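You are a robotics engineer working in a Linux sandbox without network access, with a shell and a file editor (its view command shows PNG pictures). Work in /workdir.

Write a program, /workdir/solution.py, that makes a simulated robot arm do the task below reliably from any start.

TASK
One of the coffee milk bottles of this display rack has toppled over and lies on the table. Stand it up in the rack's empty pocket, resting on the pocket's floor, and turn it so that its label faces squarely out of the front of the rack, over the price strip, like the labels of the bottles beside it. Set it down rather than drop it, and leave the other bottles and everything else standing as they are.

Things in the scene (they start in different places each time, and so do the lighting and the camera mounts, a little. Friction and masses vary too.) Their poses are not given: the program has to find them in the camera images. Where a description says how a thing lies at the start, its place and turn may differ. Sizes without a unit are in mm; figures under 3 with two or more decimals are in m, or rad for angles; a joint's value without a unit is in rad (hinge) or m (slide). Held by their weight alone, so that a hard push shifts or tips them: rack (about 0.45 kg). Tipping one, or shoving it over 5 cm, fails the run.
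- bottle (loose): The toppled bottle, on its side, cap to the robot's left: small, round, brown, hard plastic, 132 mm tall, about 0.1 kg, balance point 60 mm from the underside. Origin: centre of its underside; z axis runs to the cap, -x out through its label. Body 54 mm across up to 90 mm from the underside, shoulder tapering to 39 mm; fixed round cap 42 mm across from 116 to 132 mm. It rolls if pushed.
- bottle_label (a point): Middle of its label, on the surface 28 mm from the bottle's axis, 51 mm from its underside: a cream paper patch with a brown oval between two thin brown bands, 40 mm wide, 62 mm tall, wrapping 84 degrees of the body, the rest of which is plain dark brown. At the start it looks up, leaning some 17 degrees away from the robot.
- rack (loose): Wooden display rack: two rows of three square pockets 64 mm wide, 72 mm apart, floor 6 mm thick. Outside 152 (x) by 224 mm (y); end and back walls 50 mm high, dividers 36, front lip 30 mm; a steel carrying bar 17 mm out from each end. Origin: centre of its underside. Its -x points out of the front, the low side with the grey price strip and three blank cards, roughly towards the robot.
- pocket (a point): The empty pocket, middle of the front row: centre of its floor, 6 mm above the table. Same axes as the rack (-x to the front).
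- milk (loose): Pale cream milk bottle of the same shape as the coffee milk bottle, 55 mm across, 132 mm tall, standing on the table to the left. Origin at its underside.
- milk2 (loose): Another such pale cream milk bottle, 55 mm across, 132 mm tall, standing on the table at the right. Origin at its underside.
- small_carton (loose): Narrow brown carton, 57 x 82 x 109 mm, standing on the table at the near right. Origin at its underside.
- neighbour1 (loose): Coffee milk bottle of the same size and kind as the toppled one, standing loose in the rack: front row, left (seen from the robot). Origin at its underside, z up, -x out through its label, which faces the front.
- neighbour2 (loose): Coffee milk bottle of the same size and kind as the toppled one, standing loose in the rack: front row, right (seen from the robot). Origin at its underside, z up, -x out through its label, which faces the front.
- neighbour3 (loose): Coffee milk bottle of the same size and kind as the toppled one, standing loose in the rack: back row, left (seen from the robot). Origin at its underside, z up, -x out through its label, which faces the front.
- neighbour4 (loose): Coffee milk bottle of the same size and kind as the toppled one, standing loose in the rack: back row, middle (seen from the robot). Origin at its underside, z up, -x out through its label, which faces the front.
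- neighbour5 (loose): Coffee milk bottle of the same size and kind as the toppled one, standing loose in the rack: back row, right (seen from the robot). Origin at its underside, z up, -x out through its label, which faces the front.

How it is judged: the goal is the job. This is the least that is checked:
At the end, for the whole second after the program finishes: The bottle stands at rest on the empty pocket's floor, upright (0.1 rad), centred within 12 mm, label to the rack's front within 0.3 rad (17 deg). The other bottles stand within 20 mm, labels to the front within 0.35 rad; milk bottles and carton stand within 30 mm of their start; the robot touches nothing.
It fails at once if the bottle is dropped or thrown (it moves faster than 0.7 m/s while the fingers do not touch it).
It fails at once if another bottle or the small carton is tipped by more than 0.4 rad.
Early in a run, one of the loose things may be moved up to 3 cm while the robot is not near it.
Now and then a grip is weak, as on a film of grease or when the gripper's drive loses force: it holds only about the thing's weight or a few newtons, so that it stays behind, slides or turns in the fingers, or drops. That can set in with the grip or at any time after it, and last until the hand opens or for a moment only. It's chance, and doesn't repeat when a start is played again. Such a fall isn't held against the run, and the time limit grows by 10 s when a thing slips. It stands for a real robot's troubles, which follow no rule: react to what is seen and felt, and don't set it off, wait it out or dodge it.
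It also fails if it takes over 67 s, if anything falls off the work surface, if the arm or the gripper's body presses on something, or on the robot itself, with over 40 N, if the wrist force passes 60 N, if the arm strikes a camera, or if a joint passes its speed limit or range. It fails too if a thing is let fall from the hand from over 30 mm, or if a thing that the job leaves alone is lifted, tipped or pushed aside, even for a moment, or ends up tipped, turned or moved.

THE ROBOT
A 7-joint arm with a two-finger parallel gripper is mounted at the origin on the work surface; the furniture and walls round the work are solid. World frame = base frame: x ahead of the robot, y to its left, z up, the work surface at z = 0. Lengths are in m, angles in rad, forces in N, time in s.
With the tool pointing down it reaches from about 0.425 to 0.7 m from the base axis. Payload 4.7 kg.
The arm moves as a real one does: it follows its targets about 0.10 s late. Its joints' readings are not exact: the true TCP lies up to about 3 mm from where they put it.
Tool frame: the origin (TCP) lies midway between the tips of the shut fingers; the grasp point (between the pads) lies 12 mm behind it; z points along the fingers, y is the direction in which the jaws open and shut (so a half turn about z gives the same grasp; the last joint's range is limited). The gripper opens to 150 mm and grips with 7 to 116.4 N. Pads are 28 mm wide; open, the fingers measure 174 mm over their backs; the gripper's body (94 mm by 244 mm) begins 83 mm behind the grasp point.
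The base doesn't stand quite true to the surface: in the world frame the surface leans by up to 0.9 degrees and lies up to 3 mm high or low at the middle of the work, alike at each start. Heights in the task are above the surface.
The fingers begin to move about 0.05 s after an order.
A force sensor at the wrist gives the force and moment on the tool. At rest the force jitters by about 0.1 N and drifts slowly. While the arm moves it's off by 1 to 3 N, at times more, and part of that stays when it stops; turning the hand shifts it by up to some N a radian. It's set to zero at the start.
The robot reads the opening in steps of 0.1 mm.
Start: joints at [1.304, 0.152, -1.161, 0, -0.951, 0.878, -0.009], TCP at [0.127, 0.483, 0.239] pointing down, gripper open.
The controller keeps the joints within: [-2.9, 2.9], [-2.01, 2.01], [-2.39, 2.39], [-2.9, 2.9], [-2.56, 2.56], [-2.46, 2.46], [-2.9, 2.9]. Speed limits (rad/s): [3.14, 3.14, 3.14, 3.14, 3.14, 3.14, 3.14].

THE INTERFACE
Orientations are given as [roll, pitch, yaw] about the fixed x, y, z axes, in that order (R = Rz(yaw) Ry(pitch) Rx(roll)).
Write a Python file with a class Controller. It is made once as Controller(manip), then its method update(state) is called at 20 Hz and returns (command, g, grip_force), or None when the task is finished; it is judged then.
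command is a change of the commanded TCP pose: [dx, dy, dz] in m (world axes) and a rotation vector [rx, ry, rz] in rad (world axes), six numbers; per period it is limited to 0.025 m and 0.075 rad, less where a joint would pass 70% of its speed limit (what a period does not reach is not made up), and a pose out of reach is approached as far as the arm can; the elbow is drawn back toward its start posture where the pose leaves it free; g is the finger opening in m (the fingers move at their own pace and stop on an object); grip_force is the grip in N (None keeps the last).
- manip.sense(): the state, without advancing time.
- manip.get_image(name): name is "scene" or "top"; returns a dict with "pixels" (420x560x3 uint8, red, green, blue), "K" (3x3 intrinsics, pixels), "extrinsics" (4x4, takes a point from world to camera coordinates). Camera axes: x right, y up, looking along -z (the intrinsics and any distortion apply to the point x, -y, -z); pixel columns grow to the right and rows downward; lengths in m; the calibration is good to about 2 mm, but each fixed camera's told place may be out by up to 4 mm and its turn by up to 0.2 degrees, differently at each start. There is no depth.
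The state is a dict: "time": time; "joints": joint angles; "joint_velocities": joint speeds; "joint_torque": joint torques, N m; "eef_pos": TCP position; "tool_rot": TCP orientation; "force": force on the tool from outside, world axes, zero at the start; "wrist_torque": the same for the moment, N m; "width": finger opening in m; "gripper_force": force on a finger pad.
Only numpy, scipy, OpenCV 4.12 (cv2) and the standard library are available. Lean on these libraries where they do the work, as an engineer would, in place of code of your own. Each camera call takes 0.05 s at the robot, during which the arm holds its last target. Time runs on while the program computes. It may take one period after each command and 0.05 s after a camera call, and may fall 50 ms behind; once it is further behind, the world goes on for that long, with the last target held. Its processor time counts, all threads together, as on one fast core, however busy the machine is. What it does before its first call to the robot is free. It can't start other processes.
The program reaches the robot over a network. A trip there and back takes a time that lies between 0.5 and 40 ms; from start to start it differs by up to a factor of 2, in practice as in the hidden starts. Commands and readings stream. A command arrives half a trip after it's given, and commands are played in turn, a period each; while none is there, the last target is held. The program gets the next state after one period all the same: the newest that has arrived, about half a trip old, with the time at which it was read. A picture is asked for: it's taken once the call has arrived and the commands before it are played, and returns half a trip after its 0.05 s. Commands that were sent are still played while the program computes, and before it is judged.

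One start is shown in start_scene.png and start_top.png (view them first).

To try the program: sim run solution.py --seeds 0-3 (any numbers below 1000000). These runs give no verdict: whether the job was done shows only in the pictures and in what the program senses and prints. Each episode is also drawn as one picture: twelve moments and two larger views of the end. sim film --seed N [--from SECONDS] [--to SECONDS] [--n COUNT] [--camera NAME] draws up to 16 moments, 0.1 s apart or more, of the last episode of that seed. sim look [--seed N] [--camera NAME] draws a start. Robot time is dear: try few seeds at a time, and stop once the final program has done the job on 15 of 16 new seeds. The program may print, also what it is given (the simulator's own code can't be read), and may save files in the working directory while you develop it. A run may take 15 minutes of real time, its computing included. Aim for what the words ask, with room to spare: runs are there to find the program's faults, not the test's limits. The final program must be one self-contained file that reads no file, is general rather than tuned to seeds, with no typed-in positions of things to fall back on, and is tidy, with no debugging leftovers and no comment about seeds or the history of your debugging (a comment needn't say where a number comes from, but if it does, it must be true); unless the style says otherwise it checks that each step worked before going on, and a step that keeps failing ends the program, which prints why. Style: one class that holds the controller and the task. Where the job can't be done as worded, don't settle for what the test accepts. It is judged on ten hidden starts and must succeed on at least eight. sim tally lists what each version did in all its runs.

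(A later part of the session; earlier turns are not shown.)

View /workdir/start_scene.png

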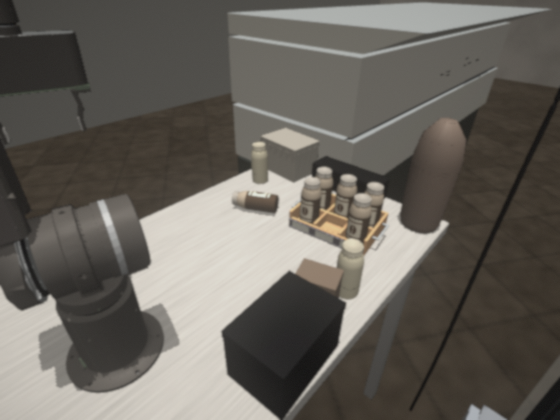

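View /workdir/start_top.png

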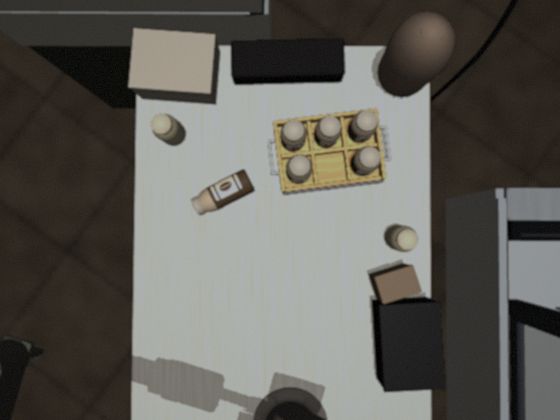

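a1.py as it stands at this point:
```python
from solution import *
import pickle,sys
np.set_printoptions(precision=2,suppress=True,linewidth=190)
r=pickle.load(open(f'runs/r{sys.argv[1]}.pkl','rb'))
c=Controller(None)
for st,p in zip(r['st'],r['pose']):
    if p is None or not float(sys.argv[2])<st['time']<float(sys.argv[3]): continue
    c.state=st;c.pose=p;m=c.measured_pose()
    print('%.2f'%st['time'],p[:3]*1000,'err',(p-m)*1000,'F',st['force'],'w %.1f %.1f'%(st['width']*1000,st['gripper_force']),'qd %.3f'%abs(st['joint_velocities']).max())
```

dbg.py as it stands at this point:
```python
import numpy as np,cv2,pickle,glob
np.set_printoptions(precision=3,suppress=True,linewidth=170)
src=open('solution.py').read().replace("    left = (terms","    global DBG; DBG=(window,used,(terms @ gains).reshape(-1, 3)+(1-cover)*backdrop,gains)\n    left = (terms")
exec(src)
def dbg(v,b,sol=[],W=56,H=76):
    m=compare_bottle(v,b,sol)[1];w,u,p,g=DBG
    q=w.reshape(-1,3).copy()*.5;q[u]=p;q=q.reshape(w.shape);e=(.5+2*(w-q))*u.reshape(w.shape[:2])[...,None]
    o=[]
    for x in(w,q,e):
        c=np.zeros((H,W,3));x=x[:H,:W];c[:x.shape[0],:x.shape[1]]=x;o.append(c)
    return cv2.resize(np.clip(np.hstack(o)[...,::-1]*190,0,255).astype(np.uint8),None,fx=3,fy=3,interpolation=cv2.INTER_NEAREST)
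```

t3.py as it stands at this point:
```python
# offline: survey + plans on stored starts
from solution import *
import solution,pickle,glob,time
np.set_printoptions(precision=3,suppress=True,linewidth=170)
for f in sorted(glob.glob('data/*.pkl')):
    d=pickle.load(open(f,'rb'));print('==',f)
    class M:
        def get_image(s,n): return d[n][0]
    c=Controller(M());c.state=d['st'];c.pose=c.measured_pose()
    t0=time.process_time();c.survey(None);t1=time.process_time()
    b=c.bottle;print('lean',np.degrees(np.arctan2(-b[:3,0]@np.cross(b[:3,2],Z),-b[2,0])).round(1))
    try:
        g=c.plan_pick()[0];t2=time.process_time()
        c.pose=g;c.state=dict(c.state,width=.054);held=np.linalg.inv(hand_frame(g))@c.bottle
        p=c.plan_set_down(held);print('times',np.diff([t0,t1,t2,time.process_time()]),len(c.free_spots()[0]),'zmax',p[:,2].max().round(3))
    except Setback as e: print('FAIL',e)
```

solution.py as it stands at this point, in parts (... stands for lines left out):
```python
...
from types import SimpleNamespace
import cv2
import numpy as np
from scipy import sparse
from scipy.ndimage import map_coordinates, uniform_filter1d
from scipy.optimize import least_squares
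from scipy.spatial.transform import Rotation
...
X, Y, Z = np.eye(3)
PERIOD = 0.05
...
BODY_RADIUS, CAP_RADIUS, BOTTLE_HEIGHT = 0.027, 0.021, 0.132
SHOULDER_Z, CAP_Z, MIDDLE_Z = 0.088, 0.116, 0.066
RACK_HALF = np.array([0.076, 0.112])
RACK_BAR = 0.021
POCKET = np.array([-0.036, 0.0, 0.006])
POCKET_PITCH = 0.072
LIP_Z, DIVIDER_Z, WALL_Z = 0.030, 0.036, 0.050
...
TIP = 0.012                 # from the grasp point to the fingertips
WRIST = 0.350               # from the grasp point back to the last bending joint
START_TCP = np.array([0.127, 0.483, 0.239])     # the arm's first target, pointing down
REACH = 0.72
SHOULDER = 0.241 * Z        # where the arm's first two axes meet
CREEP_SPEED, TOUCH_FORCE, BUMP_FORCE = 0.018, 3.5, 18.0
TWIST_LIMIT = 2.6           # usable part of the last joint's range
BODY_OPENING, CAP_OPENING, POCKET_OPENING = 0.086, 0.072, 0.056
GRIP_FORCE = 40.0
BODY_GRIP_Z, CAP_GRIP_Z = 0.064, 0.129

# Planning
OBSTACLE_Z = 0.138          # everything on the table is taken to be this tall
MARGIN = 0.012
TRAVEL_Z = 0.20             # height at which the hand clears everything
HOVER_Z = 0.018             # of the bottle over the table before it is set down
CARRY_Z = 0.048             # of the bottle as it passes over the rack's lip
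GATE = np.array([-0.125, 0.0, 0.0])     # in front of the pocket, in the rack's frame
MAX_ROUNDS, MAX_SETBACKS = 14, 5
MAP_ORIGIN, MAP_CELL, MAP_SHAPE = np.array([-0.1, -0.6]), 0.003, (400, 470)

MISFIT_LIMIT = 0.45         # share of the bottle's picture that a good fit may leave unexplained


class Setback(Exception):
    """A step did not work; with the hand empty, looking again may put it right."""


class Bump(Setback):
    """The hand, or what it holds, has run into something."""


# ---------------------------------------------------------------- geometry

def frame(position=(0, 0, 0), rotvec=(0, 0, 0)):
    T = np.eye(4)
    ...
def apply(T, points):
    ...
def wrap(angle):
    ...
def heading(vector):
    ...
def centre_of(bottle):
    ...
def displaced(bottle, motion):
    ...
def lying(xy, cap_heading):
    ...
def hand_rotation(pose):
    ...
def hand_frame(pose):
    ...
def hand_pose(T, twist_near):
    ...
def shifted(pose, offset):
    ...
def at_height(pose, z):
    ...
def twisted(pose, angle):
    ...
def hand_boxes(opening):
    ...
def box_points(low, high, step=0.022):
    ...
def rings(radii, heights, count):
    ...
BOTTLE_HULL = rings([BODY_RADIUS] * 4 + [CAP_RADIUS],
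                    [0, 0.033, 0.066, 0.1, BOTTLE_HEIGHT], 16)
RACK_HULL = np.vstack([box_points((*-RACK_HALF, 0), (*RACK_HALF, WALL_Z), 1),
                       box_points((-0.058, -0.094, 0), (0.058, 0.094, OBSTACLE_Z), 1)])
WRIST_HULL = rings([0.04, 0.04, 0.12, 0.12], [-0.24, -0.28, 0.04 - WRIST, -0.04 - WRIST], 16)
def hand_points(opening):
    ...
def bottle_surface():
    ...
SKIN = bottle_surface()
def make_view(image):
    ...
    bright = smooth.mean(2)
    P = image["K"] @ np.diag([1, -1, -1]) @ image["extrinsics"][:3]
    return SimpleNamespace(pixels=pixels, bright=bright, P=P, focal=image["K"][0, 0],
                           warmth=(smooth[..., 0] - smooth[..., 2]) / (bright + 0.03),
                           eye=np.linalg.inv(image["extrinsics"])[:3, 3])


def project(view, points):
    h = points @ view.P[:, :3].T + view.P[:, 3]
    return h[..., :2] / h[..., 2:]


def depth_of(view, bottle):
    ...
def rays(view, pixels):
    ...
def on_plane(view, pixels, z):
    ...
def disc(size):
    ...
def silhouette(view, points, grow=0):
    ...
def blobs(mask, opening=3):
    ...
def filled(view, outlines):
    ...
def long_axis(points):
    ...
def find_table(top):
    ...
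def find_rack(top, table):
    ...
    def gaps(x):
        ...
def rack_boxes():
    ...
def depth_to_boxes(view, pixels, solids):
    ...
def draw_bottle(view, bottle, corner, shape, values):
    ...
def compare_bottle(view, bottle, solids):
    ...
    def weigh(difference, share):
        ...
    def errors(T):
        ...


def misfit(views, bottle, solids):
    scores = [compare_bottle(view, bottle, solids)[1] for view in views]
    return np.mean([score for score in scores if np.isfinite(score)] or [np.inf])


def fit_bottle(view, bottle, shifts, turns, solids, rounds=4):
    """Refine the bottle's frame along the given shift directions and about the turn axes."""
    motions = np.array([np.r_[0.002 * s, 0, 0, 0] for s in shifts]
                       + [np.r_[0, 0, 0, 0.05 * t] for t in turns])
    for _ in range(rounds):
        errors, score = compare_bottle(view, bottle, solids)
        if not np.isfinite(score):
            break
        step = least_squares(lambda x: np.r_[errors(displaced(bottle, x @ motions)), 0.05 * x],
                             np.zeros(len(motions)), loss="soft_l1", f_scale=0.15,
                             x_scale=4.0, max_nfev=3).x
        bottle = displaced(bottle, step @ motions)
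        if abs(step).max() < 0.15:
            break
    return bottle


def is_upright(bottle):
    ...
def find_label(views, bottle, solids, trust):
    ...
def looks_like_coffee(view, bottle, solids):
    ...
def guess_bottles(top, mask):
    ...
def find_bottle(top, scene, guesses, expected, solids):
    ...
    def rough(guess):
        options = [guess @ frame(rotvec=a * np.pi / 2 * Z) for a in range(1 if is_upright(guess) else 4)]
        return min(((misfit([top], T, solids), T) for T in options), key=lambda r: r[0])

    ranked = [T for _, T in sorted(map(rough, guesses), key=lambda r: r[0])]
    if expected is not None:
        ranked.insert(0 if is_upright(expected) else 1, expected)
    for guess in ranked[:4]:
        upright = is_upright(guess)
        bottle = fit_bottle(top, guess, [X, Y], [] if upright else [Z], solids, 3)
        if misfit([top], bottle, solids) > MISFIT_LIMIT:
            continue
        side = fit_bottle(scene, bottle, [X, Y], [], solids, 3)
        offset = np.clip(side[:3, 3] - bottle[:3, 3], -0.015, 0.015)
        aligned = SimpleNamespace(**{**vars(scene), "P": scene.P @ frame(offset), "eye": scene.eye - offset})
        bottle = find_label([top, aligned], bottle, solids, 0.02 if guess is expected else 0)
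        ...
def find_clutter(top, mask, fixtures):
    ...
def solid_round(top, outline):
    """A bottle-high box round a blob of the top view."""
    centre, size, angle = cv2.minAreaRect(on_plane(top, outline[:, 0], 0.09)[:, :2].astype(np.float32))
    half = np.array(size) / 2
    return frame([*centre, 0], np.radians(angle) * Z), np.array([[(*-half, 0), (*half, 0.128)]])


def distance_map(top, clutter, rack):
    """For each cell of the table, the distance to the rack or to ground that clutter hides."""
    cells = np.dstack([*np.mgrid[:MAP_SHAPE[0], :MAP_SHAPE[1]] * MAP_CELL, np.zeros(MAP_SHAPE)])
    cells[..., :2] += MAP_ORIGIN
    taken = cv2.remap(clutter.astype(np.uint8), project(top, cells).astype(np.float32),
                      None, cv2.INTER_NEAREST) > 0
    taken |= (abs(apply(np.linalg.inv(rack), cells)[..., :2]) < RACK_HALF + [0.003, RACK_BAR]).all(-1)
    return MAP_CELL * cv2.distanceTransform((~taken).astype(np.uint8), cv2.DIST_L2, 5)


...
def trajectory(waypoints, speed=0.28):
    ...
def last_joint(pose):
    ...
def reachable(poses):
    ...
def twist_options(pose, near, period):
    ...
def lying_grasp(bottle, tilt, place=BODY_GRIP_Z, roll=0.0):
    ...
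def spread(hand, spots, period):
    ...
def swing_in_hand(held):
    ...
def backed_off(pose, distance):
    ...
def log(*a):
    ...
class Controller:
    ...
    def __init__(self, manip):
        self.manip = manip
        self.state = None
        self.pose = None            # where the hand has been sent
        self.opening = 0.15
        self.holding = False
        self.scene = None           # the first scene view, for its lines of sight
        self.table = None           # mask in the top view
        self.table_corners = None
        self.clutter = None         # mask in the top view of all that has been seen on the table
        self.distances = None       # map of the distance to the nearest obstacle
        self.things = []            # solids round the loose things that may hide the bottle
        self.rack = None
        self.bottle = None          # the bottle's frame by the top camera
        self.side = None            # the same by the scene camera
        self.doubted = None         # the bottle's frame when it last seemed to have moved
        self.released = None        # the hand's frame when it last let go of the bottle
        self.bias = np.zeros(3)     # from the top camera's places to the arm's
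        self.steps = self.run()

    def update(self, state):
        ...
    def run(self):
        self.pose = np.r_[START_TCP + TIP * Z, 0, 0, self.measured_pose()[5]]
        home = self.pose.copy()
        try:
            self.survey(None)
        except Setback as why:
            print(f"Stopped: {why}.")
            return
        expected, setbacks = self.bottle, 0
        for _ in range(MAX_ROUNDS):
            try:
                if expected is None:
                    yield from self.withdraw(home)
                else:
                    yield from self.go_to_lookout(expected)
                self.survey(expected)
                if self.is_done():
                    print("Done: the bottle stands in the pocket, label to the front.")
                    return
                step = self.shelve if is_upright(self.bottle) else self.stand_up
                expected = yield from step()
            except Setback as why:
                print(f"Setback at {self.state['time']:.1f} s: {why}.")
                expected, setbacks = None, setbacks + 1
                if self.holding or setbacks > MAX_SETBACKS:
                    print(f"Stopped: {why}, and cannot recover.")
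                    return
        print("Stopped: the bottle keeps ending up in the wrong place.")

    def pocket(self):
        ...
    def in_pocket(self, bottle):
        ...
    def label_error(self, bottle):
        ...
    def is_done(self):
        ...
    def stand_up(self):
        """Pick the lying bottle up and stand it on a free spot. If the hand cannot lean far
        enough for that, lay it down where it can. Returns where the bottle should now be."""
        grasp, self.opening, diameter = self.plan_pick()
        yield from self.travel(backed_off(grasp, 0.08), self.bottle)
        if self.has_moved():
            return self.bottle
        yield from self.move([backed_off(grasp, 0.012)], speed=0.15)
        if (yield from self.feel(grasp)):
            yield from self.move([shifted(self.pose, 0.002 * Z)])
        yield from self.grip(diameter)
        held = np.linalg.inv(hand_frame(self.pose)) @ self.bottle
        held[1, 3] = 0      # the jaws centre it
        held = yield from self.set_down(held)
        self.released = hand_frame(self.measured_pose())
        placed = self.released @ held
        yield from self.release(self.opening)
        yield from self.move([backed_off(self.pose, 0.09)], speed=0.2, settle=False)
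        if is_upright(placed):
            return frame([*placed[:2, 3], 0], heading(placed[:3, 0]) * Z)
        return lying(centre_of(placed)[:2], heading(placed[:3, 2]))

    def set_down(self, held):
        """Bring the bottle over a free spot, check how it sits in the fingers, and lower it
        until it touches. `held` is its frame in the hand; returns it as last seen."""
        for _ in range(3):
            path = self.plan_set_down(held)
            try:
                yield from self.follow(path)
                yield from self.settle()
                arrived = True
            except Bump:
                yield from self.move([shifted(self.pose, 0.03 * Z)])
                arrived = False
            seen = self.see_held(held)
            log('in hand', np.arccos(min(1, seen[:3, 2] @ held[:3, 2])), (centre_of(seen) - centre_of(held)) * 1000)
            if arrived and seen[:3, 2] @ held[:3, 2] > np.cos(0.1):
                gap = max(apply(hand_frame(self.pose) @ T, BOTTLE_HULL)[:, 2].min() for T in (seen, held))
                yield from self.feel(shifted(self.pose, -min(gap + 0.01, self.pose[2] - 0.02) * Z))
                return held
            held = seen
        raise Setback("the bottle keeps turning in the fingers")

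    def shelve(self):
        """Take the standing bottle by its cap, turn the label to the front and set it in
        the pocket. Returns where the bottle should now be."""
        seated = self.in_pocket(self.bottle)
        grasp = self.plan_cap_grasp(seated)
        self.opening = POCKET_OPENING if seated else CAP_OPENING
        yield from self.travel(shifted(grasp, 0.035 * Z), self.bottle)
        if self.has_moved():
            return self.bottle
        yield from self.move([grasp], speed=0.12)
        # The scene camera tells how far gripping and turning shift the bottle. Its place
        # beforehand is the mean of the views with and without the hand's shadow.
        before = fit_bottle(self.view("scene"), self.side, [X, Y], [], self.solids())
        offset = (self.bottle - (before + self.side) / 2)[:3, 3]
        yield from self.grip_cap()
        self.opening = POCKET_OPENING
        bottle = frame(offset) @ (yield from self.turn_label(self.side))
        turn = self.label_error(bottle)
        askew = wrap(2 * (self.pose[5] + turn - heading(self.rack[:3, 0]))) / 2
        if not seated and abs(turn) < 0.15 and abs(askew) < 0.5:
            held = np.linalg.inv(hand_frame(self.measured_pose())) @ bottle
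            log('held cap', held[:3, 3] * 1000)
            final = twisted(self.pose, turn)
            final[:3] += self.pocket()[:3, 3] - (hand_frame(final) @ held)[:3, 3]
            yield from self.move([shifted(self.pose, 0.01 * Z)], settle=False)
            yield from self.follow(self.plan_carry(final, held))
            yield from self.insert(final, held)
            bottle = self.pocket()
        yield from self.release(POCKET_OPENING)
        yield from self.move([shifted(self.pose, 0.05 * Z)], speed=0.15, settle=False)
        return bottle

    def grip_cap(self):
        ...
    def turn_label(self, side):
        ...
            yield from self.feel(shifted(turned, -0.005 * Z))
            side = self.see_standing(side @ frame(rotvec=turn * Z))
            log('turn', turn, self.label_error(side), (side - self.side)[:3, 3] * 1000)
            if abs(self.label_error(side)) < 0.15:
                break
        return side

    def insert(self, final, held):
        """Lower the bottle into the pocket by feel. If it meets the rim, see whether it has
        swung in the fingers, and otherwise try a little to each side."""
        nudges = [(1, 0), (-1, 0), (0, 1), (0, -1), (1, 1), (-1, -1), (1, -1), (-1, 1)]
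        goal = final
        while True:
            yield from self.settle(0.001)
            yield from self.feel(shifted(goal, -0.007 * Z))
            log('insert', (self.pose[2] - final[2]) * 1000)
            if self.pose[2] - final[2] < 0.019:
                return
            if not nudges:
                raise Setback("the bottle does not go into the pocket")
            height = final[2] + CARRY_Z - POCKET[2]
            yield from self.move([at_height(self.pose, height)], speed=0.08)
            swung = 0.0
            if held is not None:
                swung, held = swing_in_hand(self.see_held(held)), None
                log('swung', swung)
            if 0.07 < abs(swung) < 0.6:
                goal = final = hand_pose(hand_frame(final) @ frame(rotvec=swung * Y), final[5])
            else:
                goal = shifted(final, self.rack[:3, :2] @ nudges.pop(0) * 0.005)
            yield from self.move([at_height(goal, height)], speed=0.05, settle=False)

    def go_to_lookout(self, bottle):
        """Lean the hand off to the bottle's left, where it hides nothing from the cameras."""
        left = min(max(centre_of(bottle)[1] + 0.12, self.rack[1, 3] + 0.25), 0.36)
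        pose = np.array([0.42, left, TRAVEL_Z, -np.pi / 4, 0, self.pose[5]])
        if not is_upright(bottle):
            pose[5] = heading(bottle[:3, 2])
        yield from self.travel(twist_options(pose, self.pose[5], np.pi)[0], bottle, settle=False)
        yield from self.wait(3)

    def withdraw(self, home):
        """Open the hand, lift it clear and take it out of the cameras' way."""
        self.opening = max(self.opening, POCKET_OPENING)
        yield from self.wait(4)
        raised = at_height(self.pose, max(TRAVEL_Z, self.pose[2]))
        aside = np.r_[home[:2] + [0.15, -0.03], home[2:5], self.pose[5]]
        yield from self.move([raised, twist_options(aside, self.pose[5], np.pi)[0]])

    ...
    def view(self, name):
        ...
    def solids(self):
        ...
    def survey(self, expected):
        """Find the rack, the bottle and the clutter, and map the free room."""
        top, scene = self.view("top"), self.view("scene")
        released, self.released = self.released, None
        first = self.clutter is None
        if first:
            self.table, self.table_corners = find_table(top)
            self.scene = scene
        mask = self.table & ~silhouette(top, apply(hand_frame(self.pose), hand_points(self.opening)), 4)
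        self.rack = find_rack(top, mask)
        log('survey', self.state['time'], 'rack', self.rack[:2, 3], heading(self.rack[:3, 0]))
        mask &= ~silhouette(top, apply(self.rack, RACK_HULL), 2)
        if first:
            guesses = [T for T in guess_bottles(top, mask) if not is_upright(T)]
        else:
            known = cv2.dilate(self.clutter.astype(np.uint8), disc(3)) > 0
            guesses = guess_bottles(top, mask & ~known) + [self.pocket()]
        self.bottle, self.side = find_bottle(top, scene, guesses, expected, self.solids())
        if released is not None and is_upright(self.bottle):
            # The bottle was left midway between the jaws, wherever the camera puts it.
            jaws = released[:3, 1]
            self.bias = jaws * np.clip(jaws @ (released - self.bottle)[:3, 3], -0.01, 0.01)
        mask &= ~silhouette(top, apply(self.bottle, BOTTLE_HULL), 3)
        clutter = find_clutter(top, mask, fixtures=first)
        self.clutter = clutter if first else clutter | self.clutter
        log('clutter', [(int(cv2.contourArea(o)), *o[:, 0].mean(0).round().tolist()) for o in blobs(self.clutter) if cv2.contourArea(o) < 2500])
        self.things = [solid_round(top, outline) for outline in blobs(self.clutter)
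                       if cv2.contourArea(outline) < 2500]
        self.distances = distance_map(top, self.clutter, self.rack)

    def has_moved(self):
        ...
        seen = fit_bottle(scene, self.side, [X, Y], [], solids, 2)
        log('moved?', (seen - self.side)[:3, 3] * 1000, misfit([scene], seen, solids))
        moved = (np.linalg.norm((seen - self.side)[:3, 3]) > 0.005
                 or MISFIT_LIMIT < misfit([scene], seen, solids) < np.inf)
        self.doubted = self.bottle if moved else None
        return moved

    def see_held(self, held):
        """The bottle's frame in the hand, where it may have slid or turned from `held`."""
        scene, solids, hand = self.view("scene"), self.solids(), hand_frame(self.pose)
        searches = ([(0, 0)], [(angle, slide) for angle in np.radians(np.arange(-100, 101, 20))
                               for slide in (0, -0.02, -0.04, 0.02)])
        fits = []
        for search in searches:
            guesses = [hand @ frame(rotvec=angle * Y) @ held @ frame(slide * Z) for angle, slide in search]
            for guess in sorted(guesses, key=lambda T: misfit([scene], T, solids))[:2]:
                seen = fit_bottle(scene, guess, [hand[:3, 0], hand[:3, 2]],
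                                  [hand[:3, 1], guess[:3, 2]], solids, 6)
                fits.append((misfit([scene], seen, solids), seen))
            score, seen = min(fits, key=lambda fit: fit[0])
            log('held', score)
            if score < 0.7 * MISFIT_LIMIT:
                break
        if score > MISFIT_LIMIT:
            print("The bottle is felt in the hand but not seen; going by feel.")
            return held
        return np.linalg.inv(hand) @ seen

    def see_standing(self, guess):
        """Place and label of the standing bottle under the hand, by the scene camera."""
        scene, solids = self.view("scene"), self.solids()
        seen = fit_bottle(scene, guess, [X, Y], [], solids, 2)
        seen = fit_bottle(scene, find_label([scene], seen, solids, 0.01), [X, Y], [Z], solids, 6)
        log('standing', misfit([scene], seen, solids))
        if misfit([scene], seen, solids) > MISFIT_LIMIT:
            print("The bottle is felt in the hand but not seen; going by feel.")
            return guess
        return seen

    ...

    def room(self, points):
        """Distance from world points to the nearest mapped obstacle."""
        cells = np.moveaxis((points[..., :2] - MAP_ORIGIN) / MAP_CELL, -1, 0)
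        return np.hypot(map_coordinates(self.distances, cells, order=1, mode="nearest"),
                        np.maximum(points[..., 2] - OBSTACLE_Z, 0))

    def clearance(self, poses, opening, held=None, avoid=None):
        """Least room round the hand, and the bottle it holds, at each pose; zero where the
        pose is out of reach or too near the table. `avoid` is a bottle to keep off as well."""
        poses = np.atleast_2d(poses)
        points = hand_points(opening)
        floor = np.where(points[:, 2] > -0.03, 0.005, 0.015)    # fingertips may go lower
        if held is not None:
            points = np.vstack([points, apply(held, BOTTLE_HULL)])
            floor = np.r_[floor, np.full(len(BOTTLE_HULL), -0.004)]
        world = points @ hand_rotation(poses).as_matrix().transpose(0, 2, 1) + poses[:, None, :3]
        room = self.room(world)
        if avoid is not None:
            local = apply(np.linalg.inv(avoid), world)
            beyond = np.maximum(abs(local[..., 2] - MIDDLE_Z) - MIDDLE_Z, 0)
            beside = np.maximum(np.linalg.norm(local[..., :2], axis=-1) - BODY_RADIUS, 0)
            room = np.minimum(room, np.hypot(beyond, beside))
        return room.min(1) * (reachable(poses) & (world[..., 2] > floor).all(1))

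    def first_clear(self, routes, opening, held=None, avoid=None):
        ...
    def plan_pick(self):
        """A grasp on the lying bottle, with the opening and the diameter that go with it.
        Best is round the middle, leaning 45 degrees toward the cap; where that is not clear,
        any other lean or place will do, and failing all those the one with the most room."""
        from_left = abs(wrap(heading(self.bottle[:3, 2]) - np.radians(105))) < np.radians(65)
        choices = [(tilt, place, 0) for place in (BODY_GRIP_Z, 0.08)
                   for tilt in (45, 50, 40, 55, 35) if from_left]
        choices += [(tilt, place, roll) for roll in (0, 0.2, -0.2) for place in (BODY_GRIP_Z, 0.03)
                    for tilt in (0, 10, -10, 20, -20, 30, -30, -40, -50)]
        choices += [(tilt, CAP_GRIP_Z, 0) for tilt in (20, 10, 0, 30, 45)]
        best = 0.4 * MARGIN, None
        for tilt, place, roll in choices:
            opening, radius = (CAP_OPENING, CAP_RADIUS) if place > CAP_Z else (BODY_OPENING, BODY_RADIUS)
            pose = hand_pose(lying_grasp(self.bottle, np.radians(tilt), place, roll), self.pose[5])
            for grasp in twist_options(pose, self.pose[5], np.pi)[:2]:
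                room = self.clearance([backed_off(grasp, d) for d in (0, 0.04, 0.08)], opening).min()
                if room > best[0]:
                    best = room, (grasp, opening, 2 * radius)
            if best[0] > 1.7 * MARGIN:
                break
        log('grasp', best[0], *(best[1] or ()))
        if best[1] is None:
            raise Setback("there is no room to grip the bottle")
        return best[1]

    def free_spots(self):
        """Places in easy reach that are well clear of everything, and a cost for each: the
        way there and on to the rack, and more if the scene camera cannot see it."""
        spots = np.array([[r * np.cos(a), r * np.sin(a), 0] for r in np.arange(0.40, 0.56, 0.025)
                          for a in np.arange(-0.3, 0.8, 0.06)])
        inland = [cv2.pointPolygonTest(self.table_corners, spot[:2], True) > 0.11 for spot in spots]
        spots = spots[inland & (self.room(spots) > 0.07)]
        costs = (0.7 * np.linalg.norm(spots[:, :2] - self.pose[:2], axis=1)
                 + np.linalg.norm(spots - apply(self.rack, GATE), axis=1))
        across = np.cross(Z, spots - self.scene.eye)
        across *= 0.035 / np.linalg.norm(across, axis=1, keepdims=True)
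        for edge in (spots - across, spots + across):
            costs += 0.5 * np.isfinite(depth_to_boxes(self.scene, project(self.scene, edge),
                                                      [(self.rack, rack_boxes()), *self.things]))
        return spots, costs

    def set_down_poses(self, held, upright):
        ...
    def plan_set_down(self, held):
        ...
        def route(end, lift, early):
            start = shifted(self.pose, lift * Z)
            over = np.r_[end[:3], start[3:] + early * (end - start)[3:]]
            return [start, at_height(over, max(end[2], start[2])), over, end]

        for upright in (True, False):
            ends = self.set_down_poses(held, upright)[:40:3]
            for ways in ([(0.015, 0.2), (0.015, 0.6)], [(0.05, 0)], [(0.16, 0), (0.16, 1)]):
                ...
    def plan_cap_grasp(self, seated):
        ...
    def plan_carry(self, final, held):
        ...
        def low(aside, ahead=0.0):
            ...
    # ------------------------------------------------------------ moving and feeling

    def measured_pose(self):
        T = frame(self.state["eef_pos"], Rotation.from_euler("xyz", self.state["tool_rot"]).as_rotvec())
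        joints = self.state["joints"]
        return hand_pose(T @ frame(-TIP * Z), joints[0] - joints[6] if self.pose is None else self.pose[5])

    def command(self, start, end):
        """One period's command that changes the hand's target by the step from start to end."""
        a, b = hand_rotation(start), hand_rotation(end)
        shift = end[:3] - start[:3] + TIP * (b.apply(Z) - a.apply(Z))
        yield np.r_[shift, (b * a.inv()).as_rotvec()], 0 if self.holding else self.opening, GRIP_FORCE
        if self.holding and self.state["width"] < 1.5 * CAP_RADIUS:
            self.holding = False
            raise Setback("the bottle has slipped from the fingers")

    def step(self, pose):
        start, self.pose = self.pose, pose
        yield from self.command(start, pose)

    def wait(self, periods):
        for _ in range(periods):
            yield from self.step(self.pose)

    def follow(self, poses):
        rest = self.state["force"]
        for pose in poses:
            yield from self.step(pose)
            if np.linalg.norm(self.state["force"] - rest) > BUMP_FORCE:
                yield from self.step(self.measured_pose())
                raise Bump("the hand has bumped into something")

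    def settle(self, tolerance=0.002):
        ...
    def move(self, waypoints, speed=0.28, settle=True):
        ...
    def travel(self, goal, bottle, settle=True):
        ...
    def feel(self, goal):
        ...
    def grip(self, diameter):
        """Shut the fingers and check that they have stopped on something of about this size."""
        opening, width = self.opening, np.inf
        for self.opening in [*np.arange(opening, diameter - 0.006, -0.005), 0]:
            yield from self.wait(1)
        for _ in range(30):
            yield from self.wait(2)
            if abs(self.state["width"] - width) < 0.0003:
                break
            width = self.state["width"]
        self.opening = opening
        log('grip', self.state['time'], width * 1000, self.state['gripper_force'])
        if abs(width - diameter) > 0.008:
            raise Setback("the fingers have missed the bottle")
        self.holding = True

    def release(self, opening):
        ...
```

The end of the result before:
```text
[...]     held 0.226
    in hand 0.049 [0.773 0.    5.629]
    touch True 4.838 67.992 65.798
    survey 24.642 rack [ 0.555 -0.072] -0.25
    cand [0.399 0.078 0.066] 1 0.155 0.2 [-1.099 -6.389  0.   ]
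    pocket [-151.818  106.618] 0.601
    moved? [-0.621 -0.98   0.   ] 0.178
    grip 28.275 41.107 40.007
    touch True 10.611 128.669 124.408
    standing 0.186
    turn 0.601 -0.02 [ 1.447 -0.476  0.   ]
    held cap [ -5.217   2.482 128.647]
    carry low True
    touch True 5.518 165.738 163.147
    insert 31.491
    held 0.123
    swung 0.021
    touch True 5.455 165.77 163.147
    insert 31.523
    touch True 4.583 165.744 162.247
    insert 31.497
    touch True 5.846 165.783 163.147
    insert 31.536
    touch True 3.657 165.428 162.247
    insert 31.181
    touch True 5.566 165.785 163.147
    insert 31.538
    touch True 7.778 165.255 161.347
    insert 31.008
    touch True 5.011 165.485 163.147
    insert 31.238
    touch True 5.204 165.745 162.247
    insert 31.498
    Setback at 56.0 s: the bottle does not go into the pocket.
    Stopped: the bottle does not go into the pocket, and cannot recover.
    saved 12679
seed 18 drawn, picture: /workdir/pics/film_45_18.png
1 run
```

```bash
cd /workdir; sim film --seed 16 --from 7.5 --to 11 --n 12; python3 a1.py 81655 7.6 11 | cut -c1-150 | awk 'NR%2'
```

View /workdir/pics/film_42_15.png

View /workdir/pics/film_43_16.png

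```text
picture: /workdir/pics/part_1_16.png
7.61 [446.16 153.32  28.99] err [-0.26 -0.41  1.32  0.19 -0.55 -1.43] F [-0.03 -0.38 -0.38] w 53.1 40.0 qd 0.001
7.71 [446.16 153.32  28.99] err [-0.25 -0.41  1.32  0.21 -0.58 -1.44] F [ 0.04 -0.24 -0.51] w 53.1 40.0 qd 0.001
7.81 [446.16 153.32  29.92] err [-0.25 -0.41  2.25  0.19 -0.57 -1.44] F [ 0.   -0.29 -0.56] w 53.1 40.0 qd 0.001
7.91 [442.79 154.36  34.96] err [-3.64  0.55  7.11 -0.04  0.18 -1.39] F [ 1.09 -0.6  -1.62] w 55.8 0.0 qd 0.075
8.01 [429.81 158.36  41.61] err [-14.54   2.34   7.24  -2.06   5.86  -0.41] F [ 1.49 -1.07 -0.27] w 56.1 0.0 qd 0.293
8.11 [409.34 164.67  45.76] err [-23.53   3.24   2.81  -5.25  11.61   3.  ] F [ 2.25 -1.85  0.38] w 56.2 0.2 qd 0.453
8.21 [393.66 169.51  46.61] err [-17.28   2.18  -0.25  -4.58   4.45   4.27] F [ 0.95 -1.6   1.68] w 56.2 0.2 qd 0.406
8.31 [388.11 171.22  46.89] err [-3.94 -2.13 -0.83 -1.8  -5.21 -3.7 ] F [-2.89 -1.48  0.78] w 56.2 0.0 qd 0.288
8.41 [387.72 171.34  46.91] err [  0.51  -5.07  -0.7   -3.03  -2.47 -16.75] F [ 0.21 -1.53  0.8 ] w 56.2 0.6 qd 0.078
8.51 [387.72 171.34  46.91] err [-0.18 -2.22 -0.09 -2.88 -1.56 -5.55] F [-0.06 -0.04 -0.51] w 56.2 0.0 qd 0.054
8.61 [387.72 171.34  46.91] err [-1.    0.16  0.25 -0.97 -0.82 -0.5 ] F [ 0.82 -1.77  0.39] w 56.2 0.0 qd 0.019
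9.49 [387.72 171.34  47.84] err [-0.23 -0.28  1.42  0.31 -0.63 -1.33] F [ 0.03 -0.05  0.2 ] w 56.2 0.0 qd 0.003
9.59 [387.72 171.34  56.24] err [ 0.27 -0.11  9.15  0.27 -0.53 -1.43] F [ 0.6   0.21 -0.65] w 45.6 35.8 qd 0.052
9.69 [387.49 170.04  73.23] err [ 2.09 -0.36 20.03  0.01 -3.01 -0.97] F [-1.1   0.37 -4.6 ] w 45.6 35.7 qd 0.302
9.79 [386.97 167.07  87.14] err [  2.96  -1.22  15.8  -15.85  -4.27  -1.48] F [-1.23 -1.09 -0.97] w 45.6 35.8 qd 0.343
9.89 [386.49 164.39  90.7 ] err [ -1.35  -1.74   4.02 -57.29  14.24   0.12] F [ 1.51 -1.46  0.23] w 45.6 35.8 qd 0.414
9.99 [386.36 163.63  89.81] err [ -1.89  -0.29  -2.4  -94.77  22.74   1.54] F [-0.21 -0.55 -0.69] w 45.6 35.8 qd 0.726
10.09 [386.36 163.63  89.81] err [  -2.68   -1.     -1.28 -113.09   27.38    1.23] F [ 0.1  -1.91 -3.09] w 45.6 35.7 qd 0.844
10.19 [386.36 163.63  89.81] err [  -3.4    -2.41   -0.85 -118.56   29.33    0.32] F [ 0.32  0.86 -1.11] w 45.6 35.8 qd 0.941
10.29 [386.36 163.63  89.81] err [  -3.34   -3.04   -0.03 -109.34   27.56   -0.71] F [-0.26 -0.39 -0.81] w 45.6 35.8 qd 0.937
10.39 [386.36 163.63  89.81] err [ -4.7   -6.49   1.85 -80.59  28.65  -6.25] F [-0.64  1.04 -1.24] w 45.6 35.8 qd 0.720
10.49 [386.36 163.63  89.81] err [ -2.74 -11.48   2.99 -43.    28.4  -17.44] F [-3.68  4.7  -0.96] w 45.6 35.8 qd 0.332
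10.59 [386.36 163.63  89.81] err [ -2.62  -8.28   2.01 -17.5   20.48 -13.36] F [-0.43  0.23 -0.3 ] w 45.6 35.8 qd 0.124
10.69 [386.36 163.63  89.81] err [-1.69 -5.8   0.71 -8.75 13.92 -9.68] F [ 0.69 -0.42 -0.93] w 45.6 35.8 qd 0.031
10.79 [386.36 163.63  89.81] err [-1.14 -4.29  0.43 -5.51  9.67 -7.29] F [-0.13  0.81 -0.85] w 45.6 35.8 qd 0.022
10.89 [386.36 163.63  89.81] err [-0.92 -2.76  0.44 -3.37  5.91 -4.59] F [-0.31  0.17 -0.24] w 45.6 35.8 qd 0.024
10.99 [386.36 163.63  89.81] err [-0.94 -1.46  0.51 -2.15  2.96 -2.04] F [-0.1   0.07 -0.57] w 45.6 35.8 qd 0.023
```

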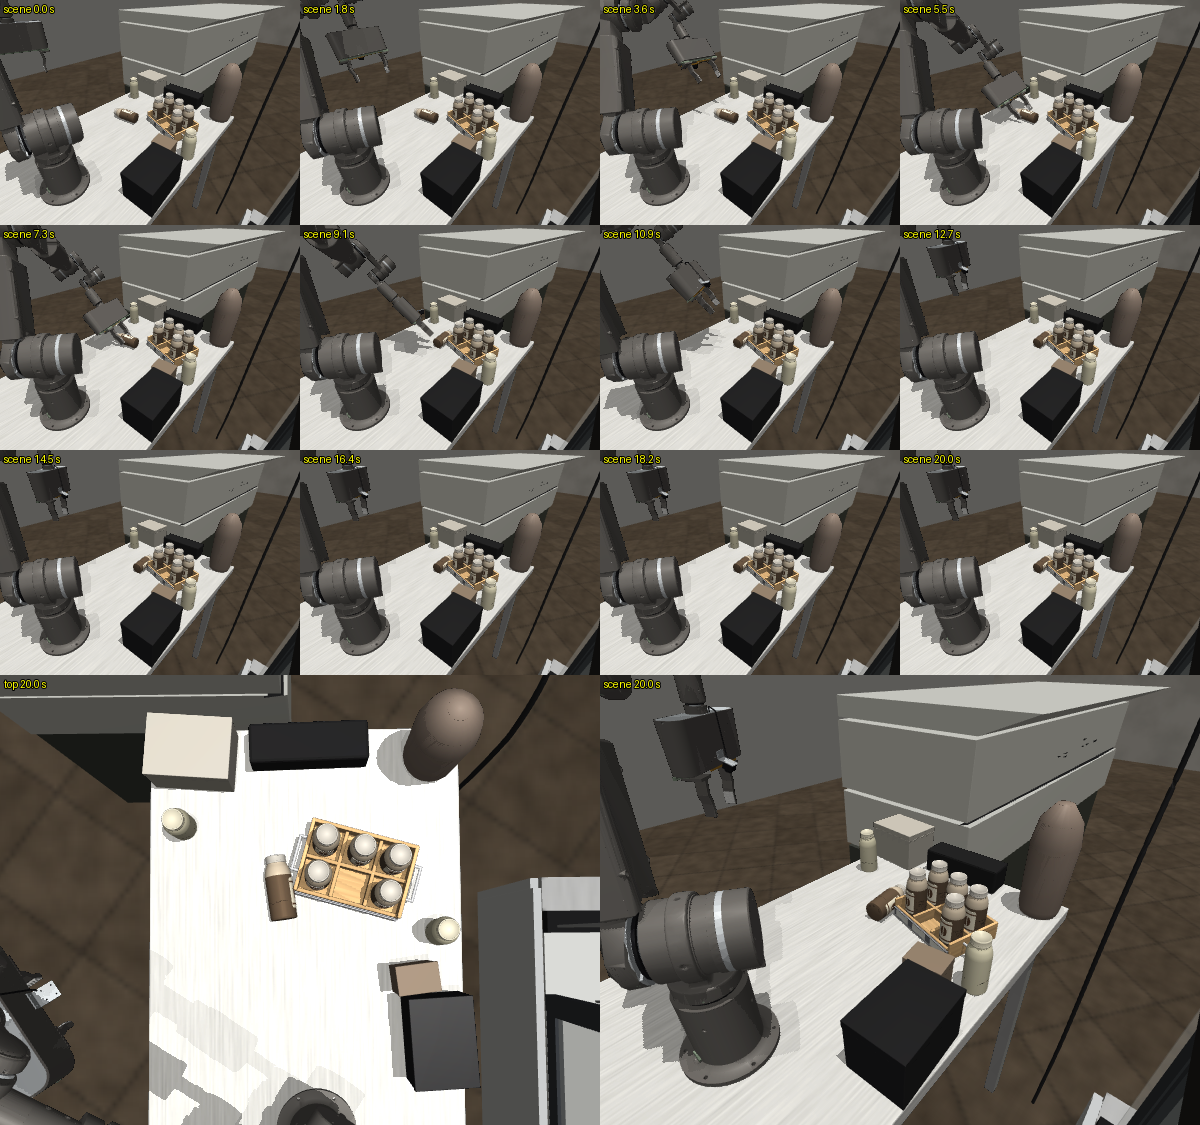

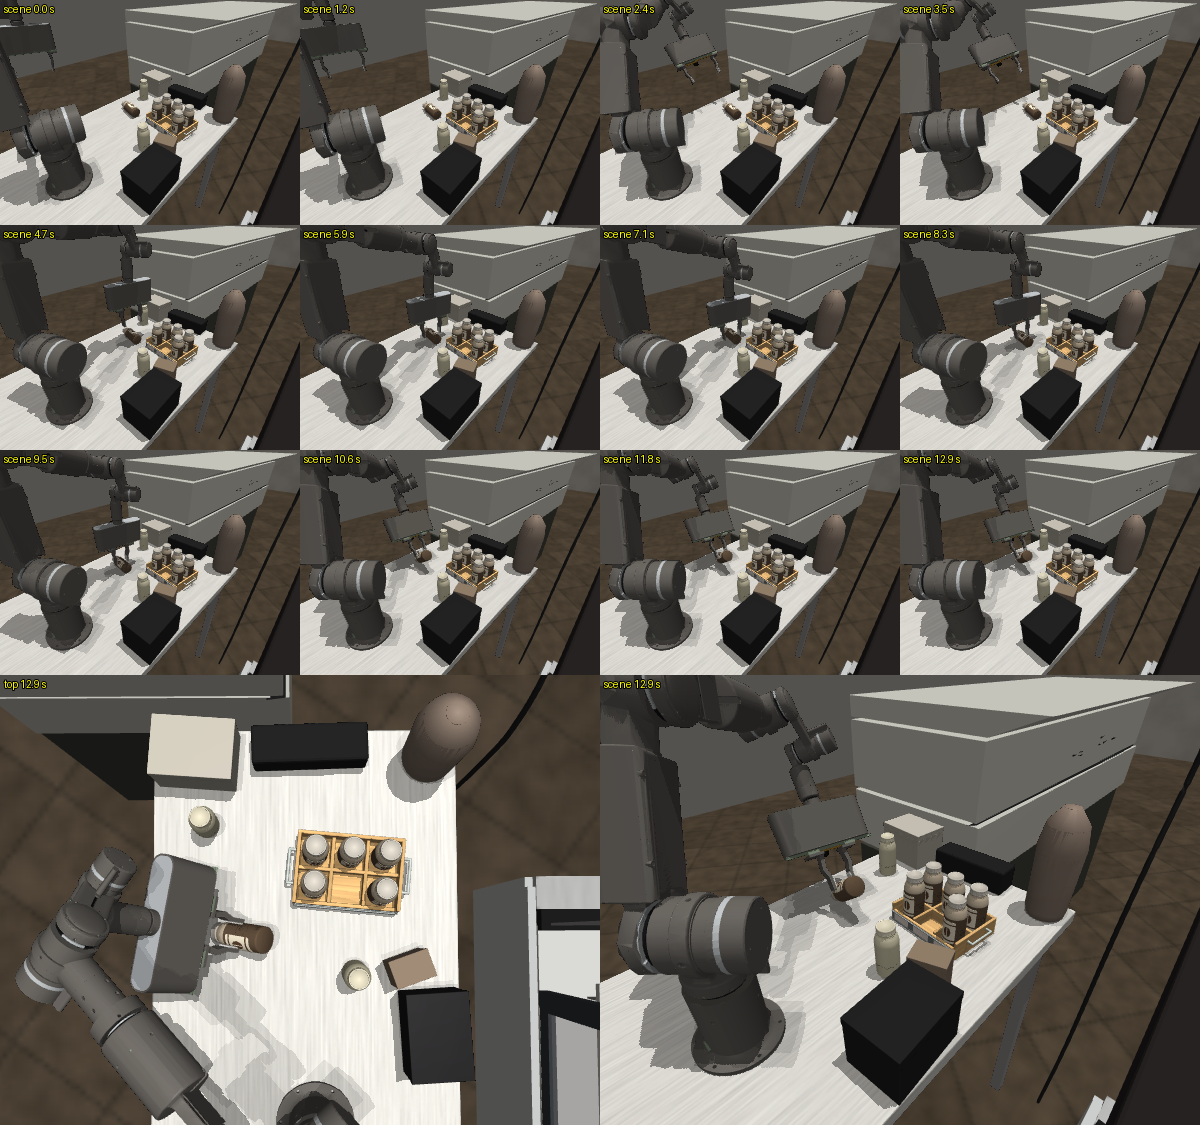

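```bash
cd /workdir; python3 - <<'E'
s=open('solution.py').read()
def rep(a,b,n=1):
    global s
    assert s.count(a)>=1,a
    s=s.replace(a,b)
def between(a,b,new):
    global s
    i=s.index(a);j=s.index(b,i);s=s[:i]+new+s[j:]
# two-level map
between("def distance_map(","\n\n# ------",'''def distance_maps(top, clutter, rack):
    """Pairs (height, map of the distance to obstacles of that height): the ground that the
    clutter hides and the bottles in the rack, then the rack itself with its carrying bars."""
    cells = np.dstack([*np.mgrid[:MAP_SHAPE[0], :MAP_SHAPE[1]] * MAP_CELL, np.zeros(MAP_SHAPE)])
    cells[..., :2] += MAP_ORIGIN
    local = abs(apply(np.linalg.inv(rack), cells)[..., :2])
    tall = cv2.remap(clutter.astype(np.uint8), project(top, cells).astype(np.float32),
                     None, cv2.INTER_NEAREST) > 0
    tall |= np.linalg.norm(np.maximum(local - [-POCKET[0], POCKET_PITCH], 0), axis=-1) < 0.03
    low = (local < RACK_HALF + [0.003, 0]).all(-1) | (local < [0.045, RACK_HALF[1] + RACK_BAR]).all(-1)
    return [(z, MAP_CELL * cv2.distanceTransform((~taken).astype(np.uint8), cv2.DIST_L2, 5))
            for z, taken in ((OBSTACLE_Z, tall), (WALL_Z + 0.003, low))]
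''')
rep("self.distances = distance_map(","self.maps = distance_maps(")
rep("self.distances = None       # map of the distance to the nearest obstacle","self.maps = None            # of the distance to obstacles")
between("        return np.hypot(map_coordinates(self.distances","\n    def clearance",'''        return np.min([np.hypot(map_coordinates(distances, cells, order=1, mode="nearest"),
                                np.maximum(points[..., 2] - z, 0)) for z, distances in self.maps], axis=0)
''')
rep("# everything on the table is taken to be this tall","# the clutter is taken to be this tall")
rep("best = 0.4 * MARGIN, None","best = 0.25 * MARGIN, None")
between("        inland = [cv2","        across = np.cross",'''        inland = np.array([cv2.pointPolygonTest(self.table_corners, spot[:2], True) for spot in spots])
        openness = np.minimum(self.room(spots), inland - 0.04)
        spots, openness = spots[openness > 0.07], openness[openness > 0.07]
        costs = (0.7 * np.linalg.norm(spots[:, :2] - self.pose[:2], axis=1)
                 + 0.7 * np.linalg.norm(spots - apply(self.rack, GATE), axis=1)
                 - 2 * np.minimum(openness, 0.16))
''')
rep('''and a cost for each: the
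        way there and on to the rack, and more if the scene camera cannot see it.''','''and a cost for each: the
        way there and on to the rack, want of open room, and being hidden from the scene camera.''')
# multi-view fit
rep("def fit_bottle(view, bottle","def fit_bottle(views, bottle")
between("        errors, score = compare_bottle(view, bottle, solids)\n        if not","        bottle = displaced(bottle, step",'''        comparisons = [compare_bottle(view, bottle, solids)[0] for view in views]

        def residuals(x):
            T = displaced(bottle, x @ motions)
            return np.concatenate([errors(T) for errors in comparisons] + [0.05 * x])

        step = least_squares(residuals, np.zeros(len(motions)), loss="soft_l1", f_scale=0.15,
                             x_scale=4.0, max_nfev=3).x
''')
import re
s=re.sub(r'fit_bottle\((top|scene|self\.view\("scene"\)),',r'fit_bottle([\1],',s)
rep('''        aligned = SimpleNamespace(**{**vars(scene), "P": scene.P @ frame(offset), "eye": scene.eye - offset})
        bottle = find_label([top, aligned], ''','''        bottle = find_label([top, recalibrated(scene, offset)], ''')
rep("def project(",'''def recalibrated(view, offset):
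    """The view of a camera that puts things `offset` away from where they should be."""
    return SimpleNamespace(**{**vars(view), "P": view.P @ frame(offset), "eye": view.eye - offset})


def project(''')
between("    def see_held(","    def see_standing",'''    def see_held(self, held):
        """The bottle's frame in the hand, where it may have slid or turned from `held`;
        None if it cannot be made out."""
        views = [recalibrated(self.view("scene"), (self.side - self.bottle)[:3, 3])]
        if self.pose[3] < -0.4:     # leaning to the left, the arm leaves the top view free
            views.append(self.view("top"))
        solids, hand = self.solids(), hand_frame(self.pose)
        slipped = [frame(out * Z, angle * Y) @ held @ frame(slide * Z)
                   for angle in np.radians(np.arange(-75, 76, 25))
                   for out, slide in ((0, 0), (0.02, 0), (0, -0.02), (0, -0.045), (0, 0.02))]
        fits = []
        for guesses in ([held], slipped):
            for guess in sorted(hand @ np.array(guesses), key=lambda T: misfit(views, T, solids))[:2]:
                seen = fit_bottle(views, guess, [hand[:3, 0], hand[:3, 2]],
                                  [hand[:3, 1], guess[:3, 2]], solids, 5)
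                seen = fit_bottle(views, seen, [X, Y, Z], [hand[:3, 1]], solids, 2)
                fits.append((misfit(views, seen, solids), np.linalg.inv(hand) @ seen))
            score, seen = min(fits, key=lambda fit: fit[0])
            log('held', score, len(views))
            if score < 0.7 * MISFIT_LIMIT:
                break
        seen[1, 3] = 0
        return seen if score < MISFIT_LIMIT else None

''')
between("    def set_down(self","    def shelve",'''    def set_down(self, held):
        """Bring the bottle over a free spot, check how it sits in the fingers, and lower it
        until it touches. `held` is its frame in the hand; returns it as last seen."""
        for _ in range(3):
            path = self.plan_set_down(held)
            try:
                yield from self.follow(path)
                yield from self.settle()
                arrived = True
            except Upset as why:
                print(f"Pausing at {self.state['time']:.1f} s: {why}.")
                yield from self.wait(6)
                arrived = False
            seen = self.see_held(held)
            if seen is None and not arrived:
                raise Setback("the bottle is not to be seen in the hand")
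            if seen is None:
                seen = held     # hidden, but the fingers have felt no change
            log('in hand', np.arccos(min(1, seen[:3, 2] @ held[:3, 2])), (centre_of(seen) - centre_of(held)) * 1000)
            if arrived and seen[:3, 2] @ held[:3, 2] > np.cos(0.1):
                gap = max(apply(hand_frame(self.pose) @ T, BOTTLE_HULL)[:, 2].min() for T in (seen, held))
                yield from self.feel(shifted(self.pose, -min(gap + 0.01, self.pose[2] - 0.02) * Z))
                return held
            held = seen
        raise Setback("the bottle keeps turning in the fingers")

''')
rep('''        held = yield from self.set_down(held)
''','''        yield from self.move([shifted(self.pose, 0.028 * Z)], speed=0.1, settle=False)
        yield from self.wait(2)     # a bottle that stays behind shows in the opening by now
        held = yield from self.set_down(held)
''')
rep("([(0.015, 0.2), (0.015, 0.6)], [(0.05, 0)], [(0.16, 0), (0.16, 1)])","([(0, 0.2), (0, 0.6)], [(0.035, 0)], [(0.13, 0), (0.13, 1)])")
rep('''class Bump(Setback):
    """The hand, or what it holds, has run into something."""''','''class Upset(Setback):
    """The hand has run into something, or the bottle is slipping in it."""''')
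rep("raise Bump(","raise Upset(")
rep("with the hand empty, looking again may put it right","looking again may put it right")
between("        if self.holding and self.state[\"width\"] < 1.5","\n    def step",'''        if self.holding and self.state["width"] < 1.5 * CAP_RADIUS:
            self.holding = False
            raise Setback("the bottle has slipped from the fingers")
        if self.holding and watch and self.state["width"] < self.grip_width - 0.003:
            self.grip_width = self.state["width"]
            raise Upset("the bottle is slipping")
''')
rep("def command(self, start, end):","def command(self, start, end, watch=False):")
rep('''by the step from start to end."""''','''by the step from start to end.
        Notices a bottle that has gone, and with `watch` one that is on its way."""''')
rep('''    def step(self, pose):
        start, self.pose = self.pose, pose
        yield from self.command(start, pose)
''','''    def step(self, pose, watch=False):
        start, self.pose = self.pose, pose
        yield from self.command(start, pose, watch)
''')
rep('''        for pose in poses:
            yield from self.step(pose)
''','''        for pose in poses:
            yield from self.step(pose, watch=True)
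''')
rep("        self.holding = True\n","        self.holding, self.grip_width = True, width\n")
rep("        self.holding = False\n        self.scene","        self.holding = False\n        self.grip_width = None\n        self.scene")
rep('''        yield from self.move([shifted(self.pose, 0.028 * Z)], speed=0.1, settle=False)
        yield from self.wait(2)     # a bottle that stays behind shows in the opening by now
''','''        lifted = shifted(self.pose, 0.028 * Z)
        yield from self.follow([*trajectory([self.pose, lifted], speed=0.1), lifted, lifted])
''')
rep('''                if self.holding or setbacks > MAX_SETBACKS:
                    print(f"Stopped: {why}, and cannot recover.")
                    return
''','''                if setbacks > MAX_SETBACKS or self.holding and self.room(self.pose[None, :3] * [1, 1, 0])[0] < BODY_RADIUS:
                    print(f"Stopped: {why}, with no way left to put it right.")
                    return
''')
rep('''        """Open the hand, lift it clear and take it out of the cameras' way."""
''','''        """Put down what is held, lift the hand clear and take it out of the cameras' way."""
        if self.holding:
            yield from self.feel(at_height(self.pose, min(BODY_RADIUS, self.pose[2] - 0.002)))
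            yield from self.release(self.opening)
''')
# rim
between("    def insert(self","    def go_to_lookout",'''    def insert(self, final, held, offset):
        """Lower the bottle into the pocket by feel. If it meets the rim, look whether it has
        swung in the fingers or is out of place, and after that try a little to each side."""
        nudges = [None, (1, 0), (-1, 0), (0, 1), (0, -1), (1, 1), (-1, -1), (1, -1), (-1, 1)]
        goal = final
        while True:
            yield from self.settle(0.001)
            yield from self.feel(shifted(goal, -0.007 * Z))
            log('insert', (self.pose[2] - final[2]) * 1000)
            if self.pose[2] - final[2] < 0.019:
                return
            if not nudges:
                raise Setback("the bottle does not go into the pocket")
            nudge = nudges.pop(0)
            if nudge is None:
                goal = final = self.aim_again(final, held, offset)
            else:
                goal = shifted(final, self.rack[:3, :2] @ nudge * 0.006)
            height = final[2] + CARRY_Z - POCKET[2]
            yield from self.move([at_height(p, height) for p in (self.pose, goal)], speed=0.05, settle=False)

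    def aim_again(self, final, held, offset):
        """The pose in the pocket, corrected by a look at the bottle resting on the rim."""
        seen = self.see_held(held)
        swung = 0 if seen is None else swing_in_hand(seen)
        log('swung', swung)
        if 0.07 < abs(swung) < 0.6:
            return hand_pose(hand_frame(final) @ frame(rotvec=swung * Y), final[5])
        side = self.see_standing(frame(-offset) @ hand_frame(self.pose) @ held)
        miss = (self.pocket() - side)[:2, 3] - offset[:2]
        log('miss', miss * 1000)
        return shifted(final, [*np.clip(miss, -0.015, 0.015), 0])

''')
rep("self.insert(final, held)","self.insert(final, held, offset)")
open('solution.py','w').write(s)
E
sed -i "s/c.pose=g;c.state/held=np.linalg.inv(hand_frame(g))@c.bottle;c.pose=shifted(g,.028*Z);c.state/; s/width=.054);held=.*/width=.054)/" t3.py; OMP_NUM_THREADS=1 python3 t3.py | grep -e "set down" -e FAIL -e Error -e times | paste - - | cut -c1-130
cat > t10.py <<'E'
import dbg as D
from dbg import *
D.log=lambda *a:None
# where could a dropped bottle lie and still be picked?
rng=np.random.default_rng(0);n=ok=0;near=nok=0
for f in sorted(glob.glob('data/*.pkl'))[:12]:
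    d=pickle.load(open(f,'rb'))
    class M:
        def get_image(s,n): return d[n][0]
    c=Controller(M());c.state=dict(d['st'],width=.054);c.pose=c.measured_pose();c.survey(None);home=c.pose
    k=0
    while k<14:
        b=lying([rng.uniform(.3,.6),rng.uniform(-.1,.26)],rng.uniform(-np.pi,np.pi));r=c.room(apply(b,BOTTLE_HULL)).min()
        if r<=0: continue
        k+=1;c.bottle=b;c.pose=home;why=''
        try:
            g,op,_=c.plan_pick();held=np.linalg.inv(hand_frame(g))@b;c.pose=shifted(g,.028*Z);c.plan_set_down(held)
        except Setback as e: why=str(e);print(centre_of(b),round(np.degrees(heading(b[:3,2]))),round(r,3),why)
        n+=1;ok+=not why;near+=r<.015;nok+=r<.015 and not why
print(ok,n,nok,near)
E
python3 t10.py
```

```text
set down True [ 0.412  0.103  0.082 -0.644 -0.451 -0.96 ] 2.7 0.082	times [0.915 0.004 0.03 ] 62 zmax 0.082
set down False [0.375 0.139 0.047 0.17  0.015 1.658] 1.3 0.057	times [0.62  0.025 0.042] 44 zmax 0.057
set down False [ 0.462  0.111  0.047 -0.002 -0.001  1.92 ] 0.75 0.057	times [0.742 0.024 0.048] 64 zmax 0.057
set down True [ 0.364  0.165  0.082 -0.641 -0.449 -0.96 ] 2.45 0.082	times [0.661 0.003 0.017] 35 zmax 0.082
set down True [ 0.364  0.165  0.082 -0.641 -0.449 -0.96 ] 2.5 0.082	times [0.695 0.004 0.017] 19 zmax 0.082
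set down True [ 0.373  0.143  0.082 -0.644 -0.451 -0.96 ] 2.55 0.082	times [0.687 0.004 0.023] 46 zmax 0.082
set down True [ 0.381  0.12   0.082 -0.644 -0.451 -0.96 ] 2.55 0.082	times [0.849 0.004 0.025] 44 zmax 0.082
set down False [ 0.382  0.116  0.047 -0.001  0.     1.396] 1.15 0.057	times [0.744 0.021 0.049] 58 zmax 0.057
set down False [ 0.338  0.193  0.047 -0.285 -0.2    2.182] 1.35 0.057	times [0.868 0.135 0.04 ] 43 zmax 0.057
set down False [0.43  0.131 0.047 0.    0.    1.658] 0.8 0.057	times [0.786 0.024 0.044] 49 zmax 0.057
set down True [ 0.405  0.127  0.082 -0.644 -0.451 -0.96 ] 2.5 0.082	times [0.752 0.004 0.028] 66 zmax 0.082
set down True [ 0.436  0.109  0.082 -0.644 -0.451 -0.96 ] 2.5 0.082	times [0.685 0.003 0.031] 80 zmax 0.082
set down True [ 0.453  0.142  0.082 -0.644 -0.451 -0.96 ] 2.6 0.082	times [0.745 0.003 0.021] 44 zmax 0.082
set down True [ 0.364  0.165  0.082 -0.643 -0.451 -0.96 ] 2.9 0.082	times [0.814 0.004 0.02 ] 34 zmax 0.082
set down True [ 0.397  0.151  0.082 -0.644 -0.451 -0.96 ] 2.5 0.082	times [0.702 0.004 0.018] 40 zmax 0.082
set down False [0.454 0.138 0.047 0.658 0.239 1.92 ] 1.05 0.057	times [0.667 0.034 0.038] 57 zmax 0.057
set down True [ 0.354  0.186  0.082 -0.64  -0.448 -0.96 ] 2.65 0.082	times [0.727 0.003 0.014] 21 zmax 0.082
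set down False [ 0.43   0.131  0.047  0.513 -0.09   1.396] 0.95 0.057	times [0.553 0.031 0.036] 52 zmax 0.057
set down True [ 0.397  0.151  0.082 -0.641 -0.449 -0.96 ] 2.4 0.082	times [0.673 0.003 0.029] 67 zmax 0.082
set down False [0.438 0.105 0.047 0.328 0.119 1.92 ] 0.8 0.057	times [0.808 0.028 0.043] 64 zmax 0.057
set down True [ 0.373  0.143  0.082 -0.641 -0.449 -0.96 ] 2.55 0.082	times [0.666 0.003 0.018] 40 zmax 0.082
set down False [ 0.365  0.161  0.047 -0.004  0.001  1.396] 0.8 0.057	times [0.62  0.021 0.028] 30 zmax 0.057
set down True [ 0.364  0.165  0.082 -0.641 -0.449 -0.96 ] 2.65 0.082	times [0.687 0.003 0.016] 32 zmax 0.082
set down False [ 0.431  0.072  0.047 -0.004  0.001  1.396] 1.05 0.057	times [0.671 0.032 0.045] 57 zmax 0.057
[0.507 0.04  0.027] -131 0.014 there is no room to grip the bottle
[ 0.419 -0.027  0.027] 158 0.001 there is no room to grip the bottle
[0.487 0.049 0.027] 41 0.001 there is no room to grip the bottle
[0.42  0.006 0.027] -80 0.009 there is no room to set the bottle down
[0.467 0.039 0.027] 45 0.004 there is no room to grip the bottle
[ 0.343 -0.095  0.027] -24 0.04 there is no room to grip the bottle
[ 0.392 -0.017  0.027] 54 0.043 there is no room to grip the bottle
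161 168 22 27
```

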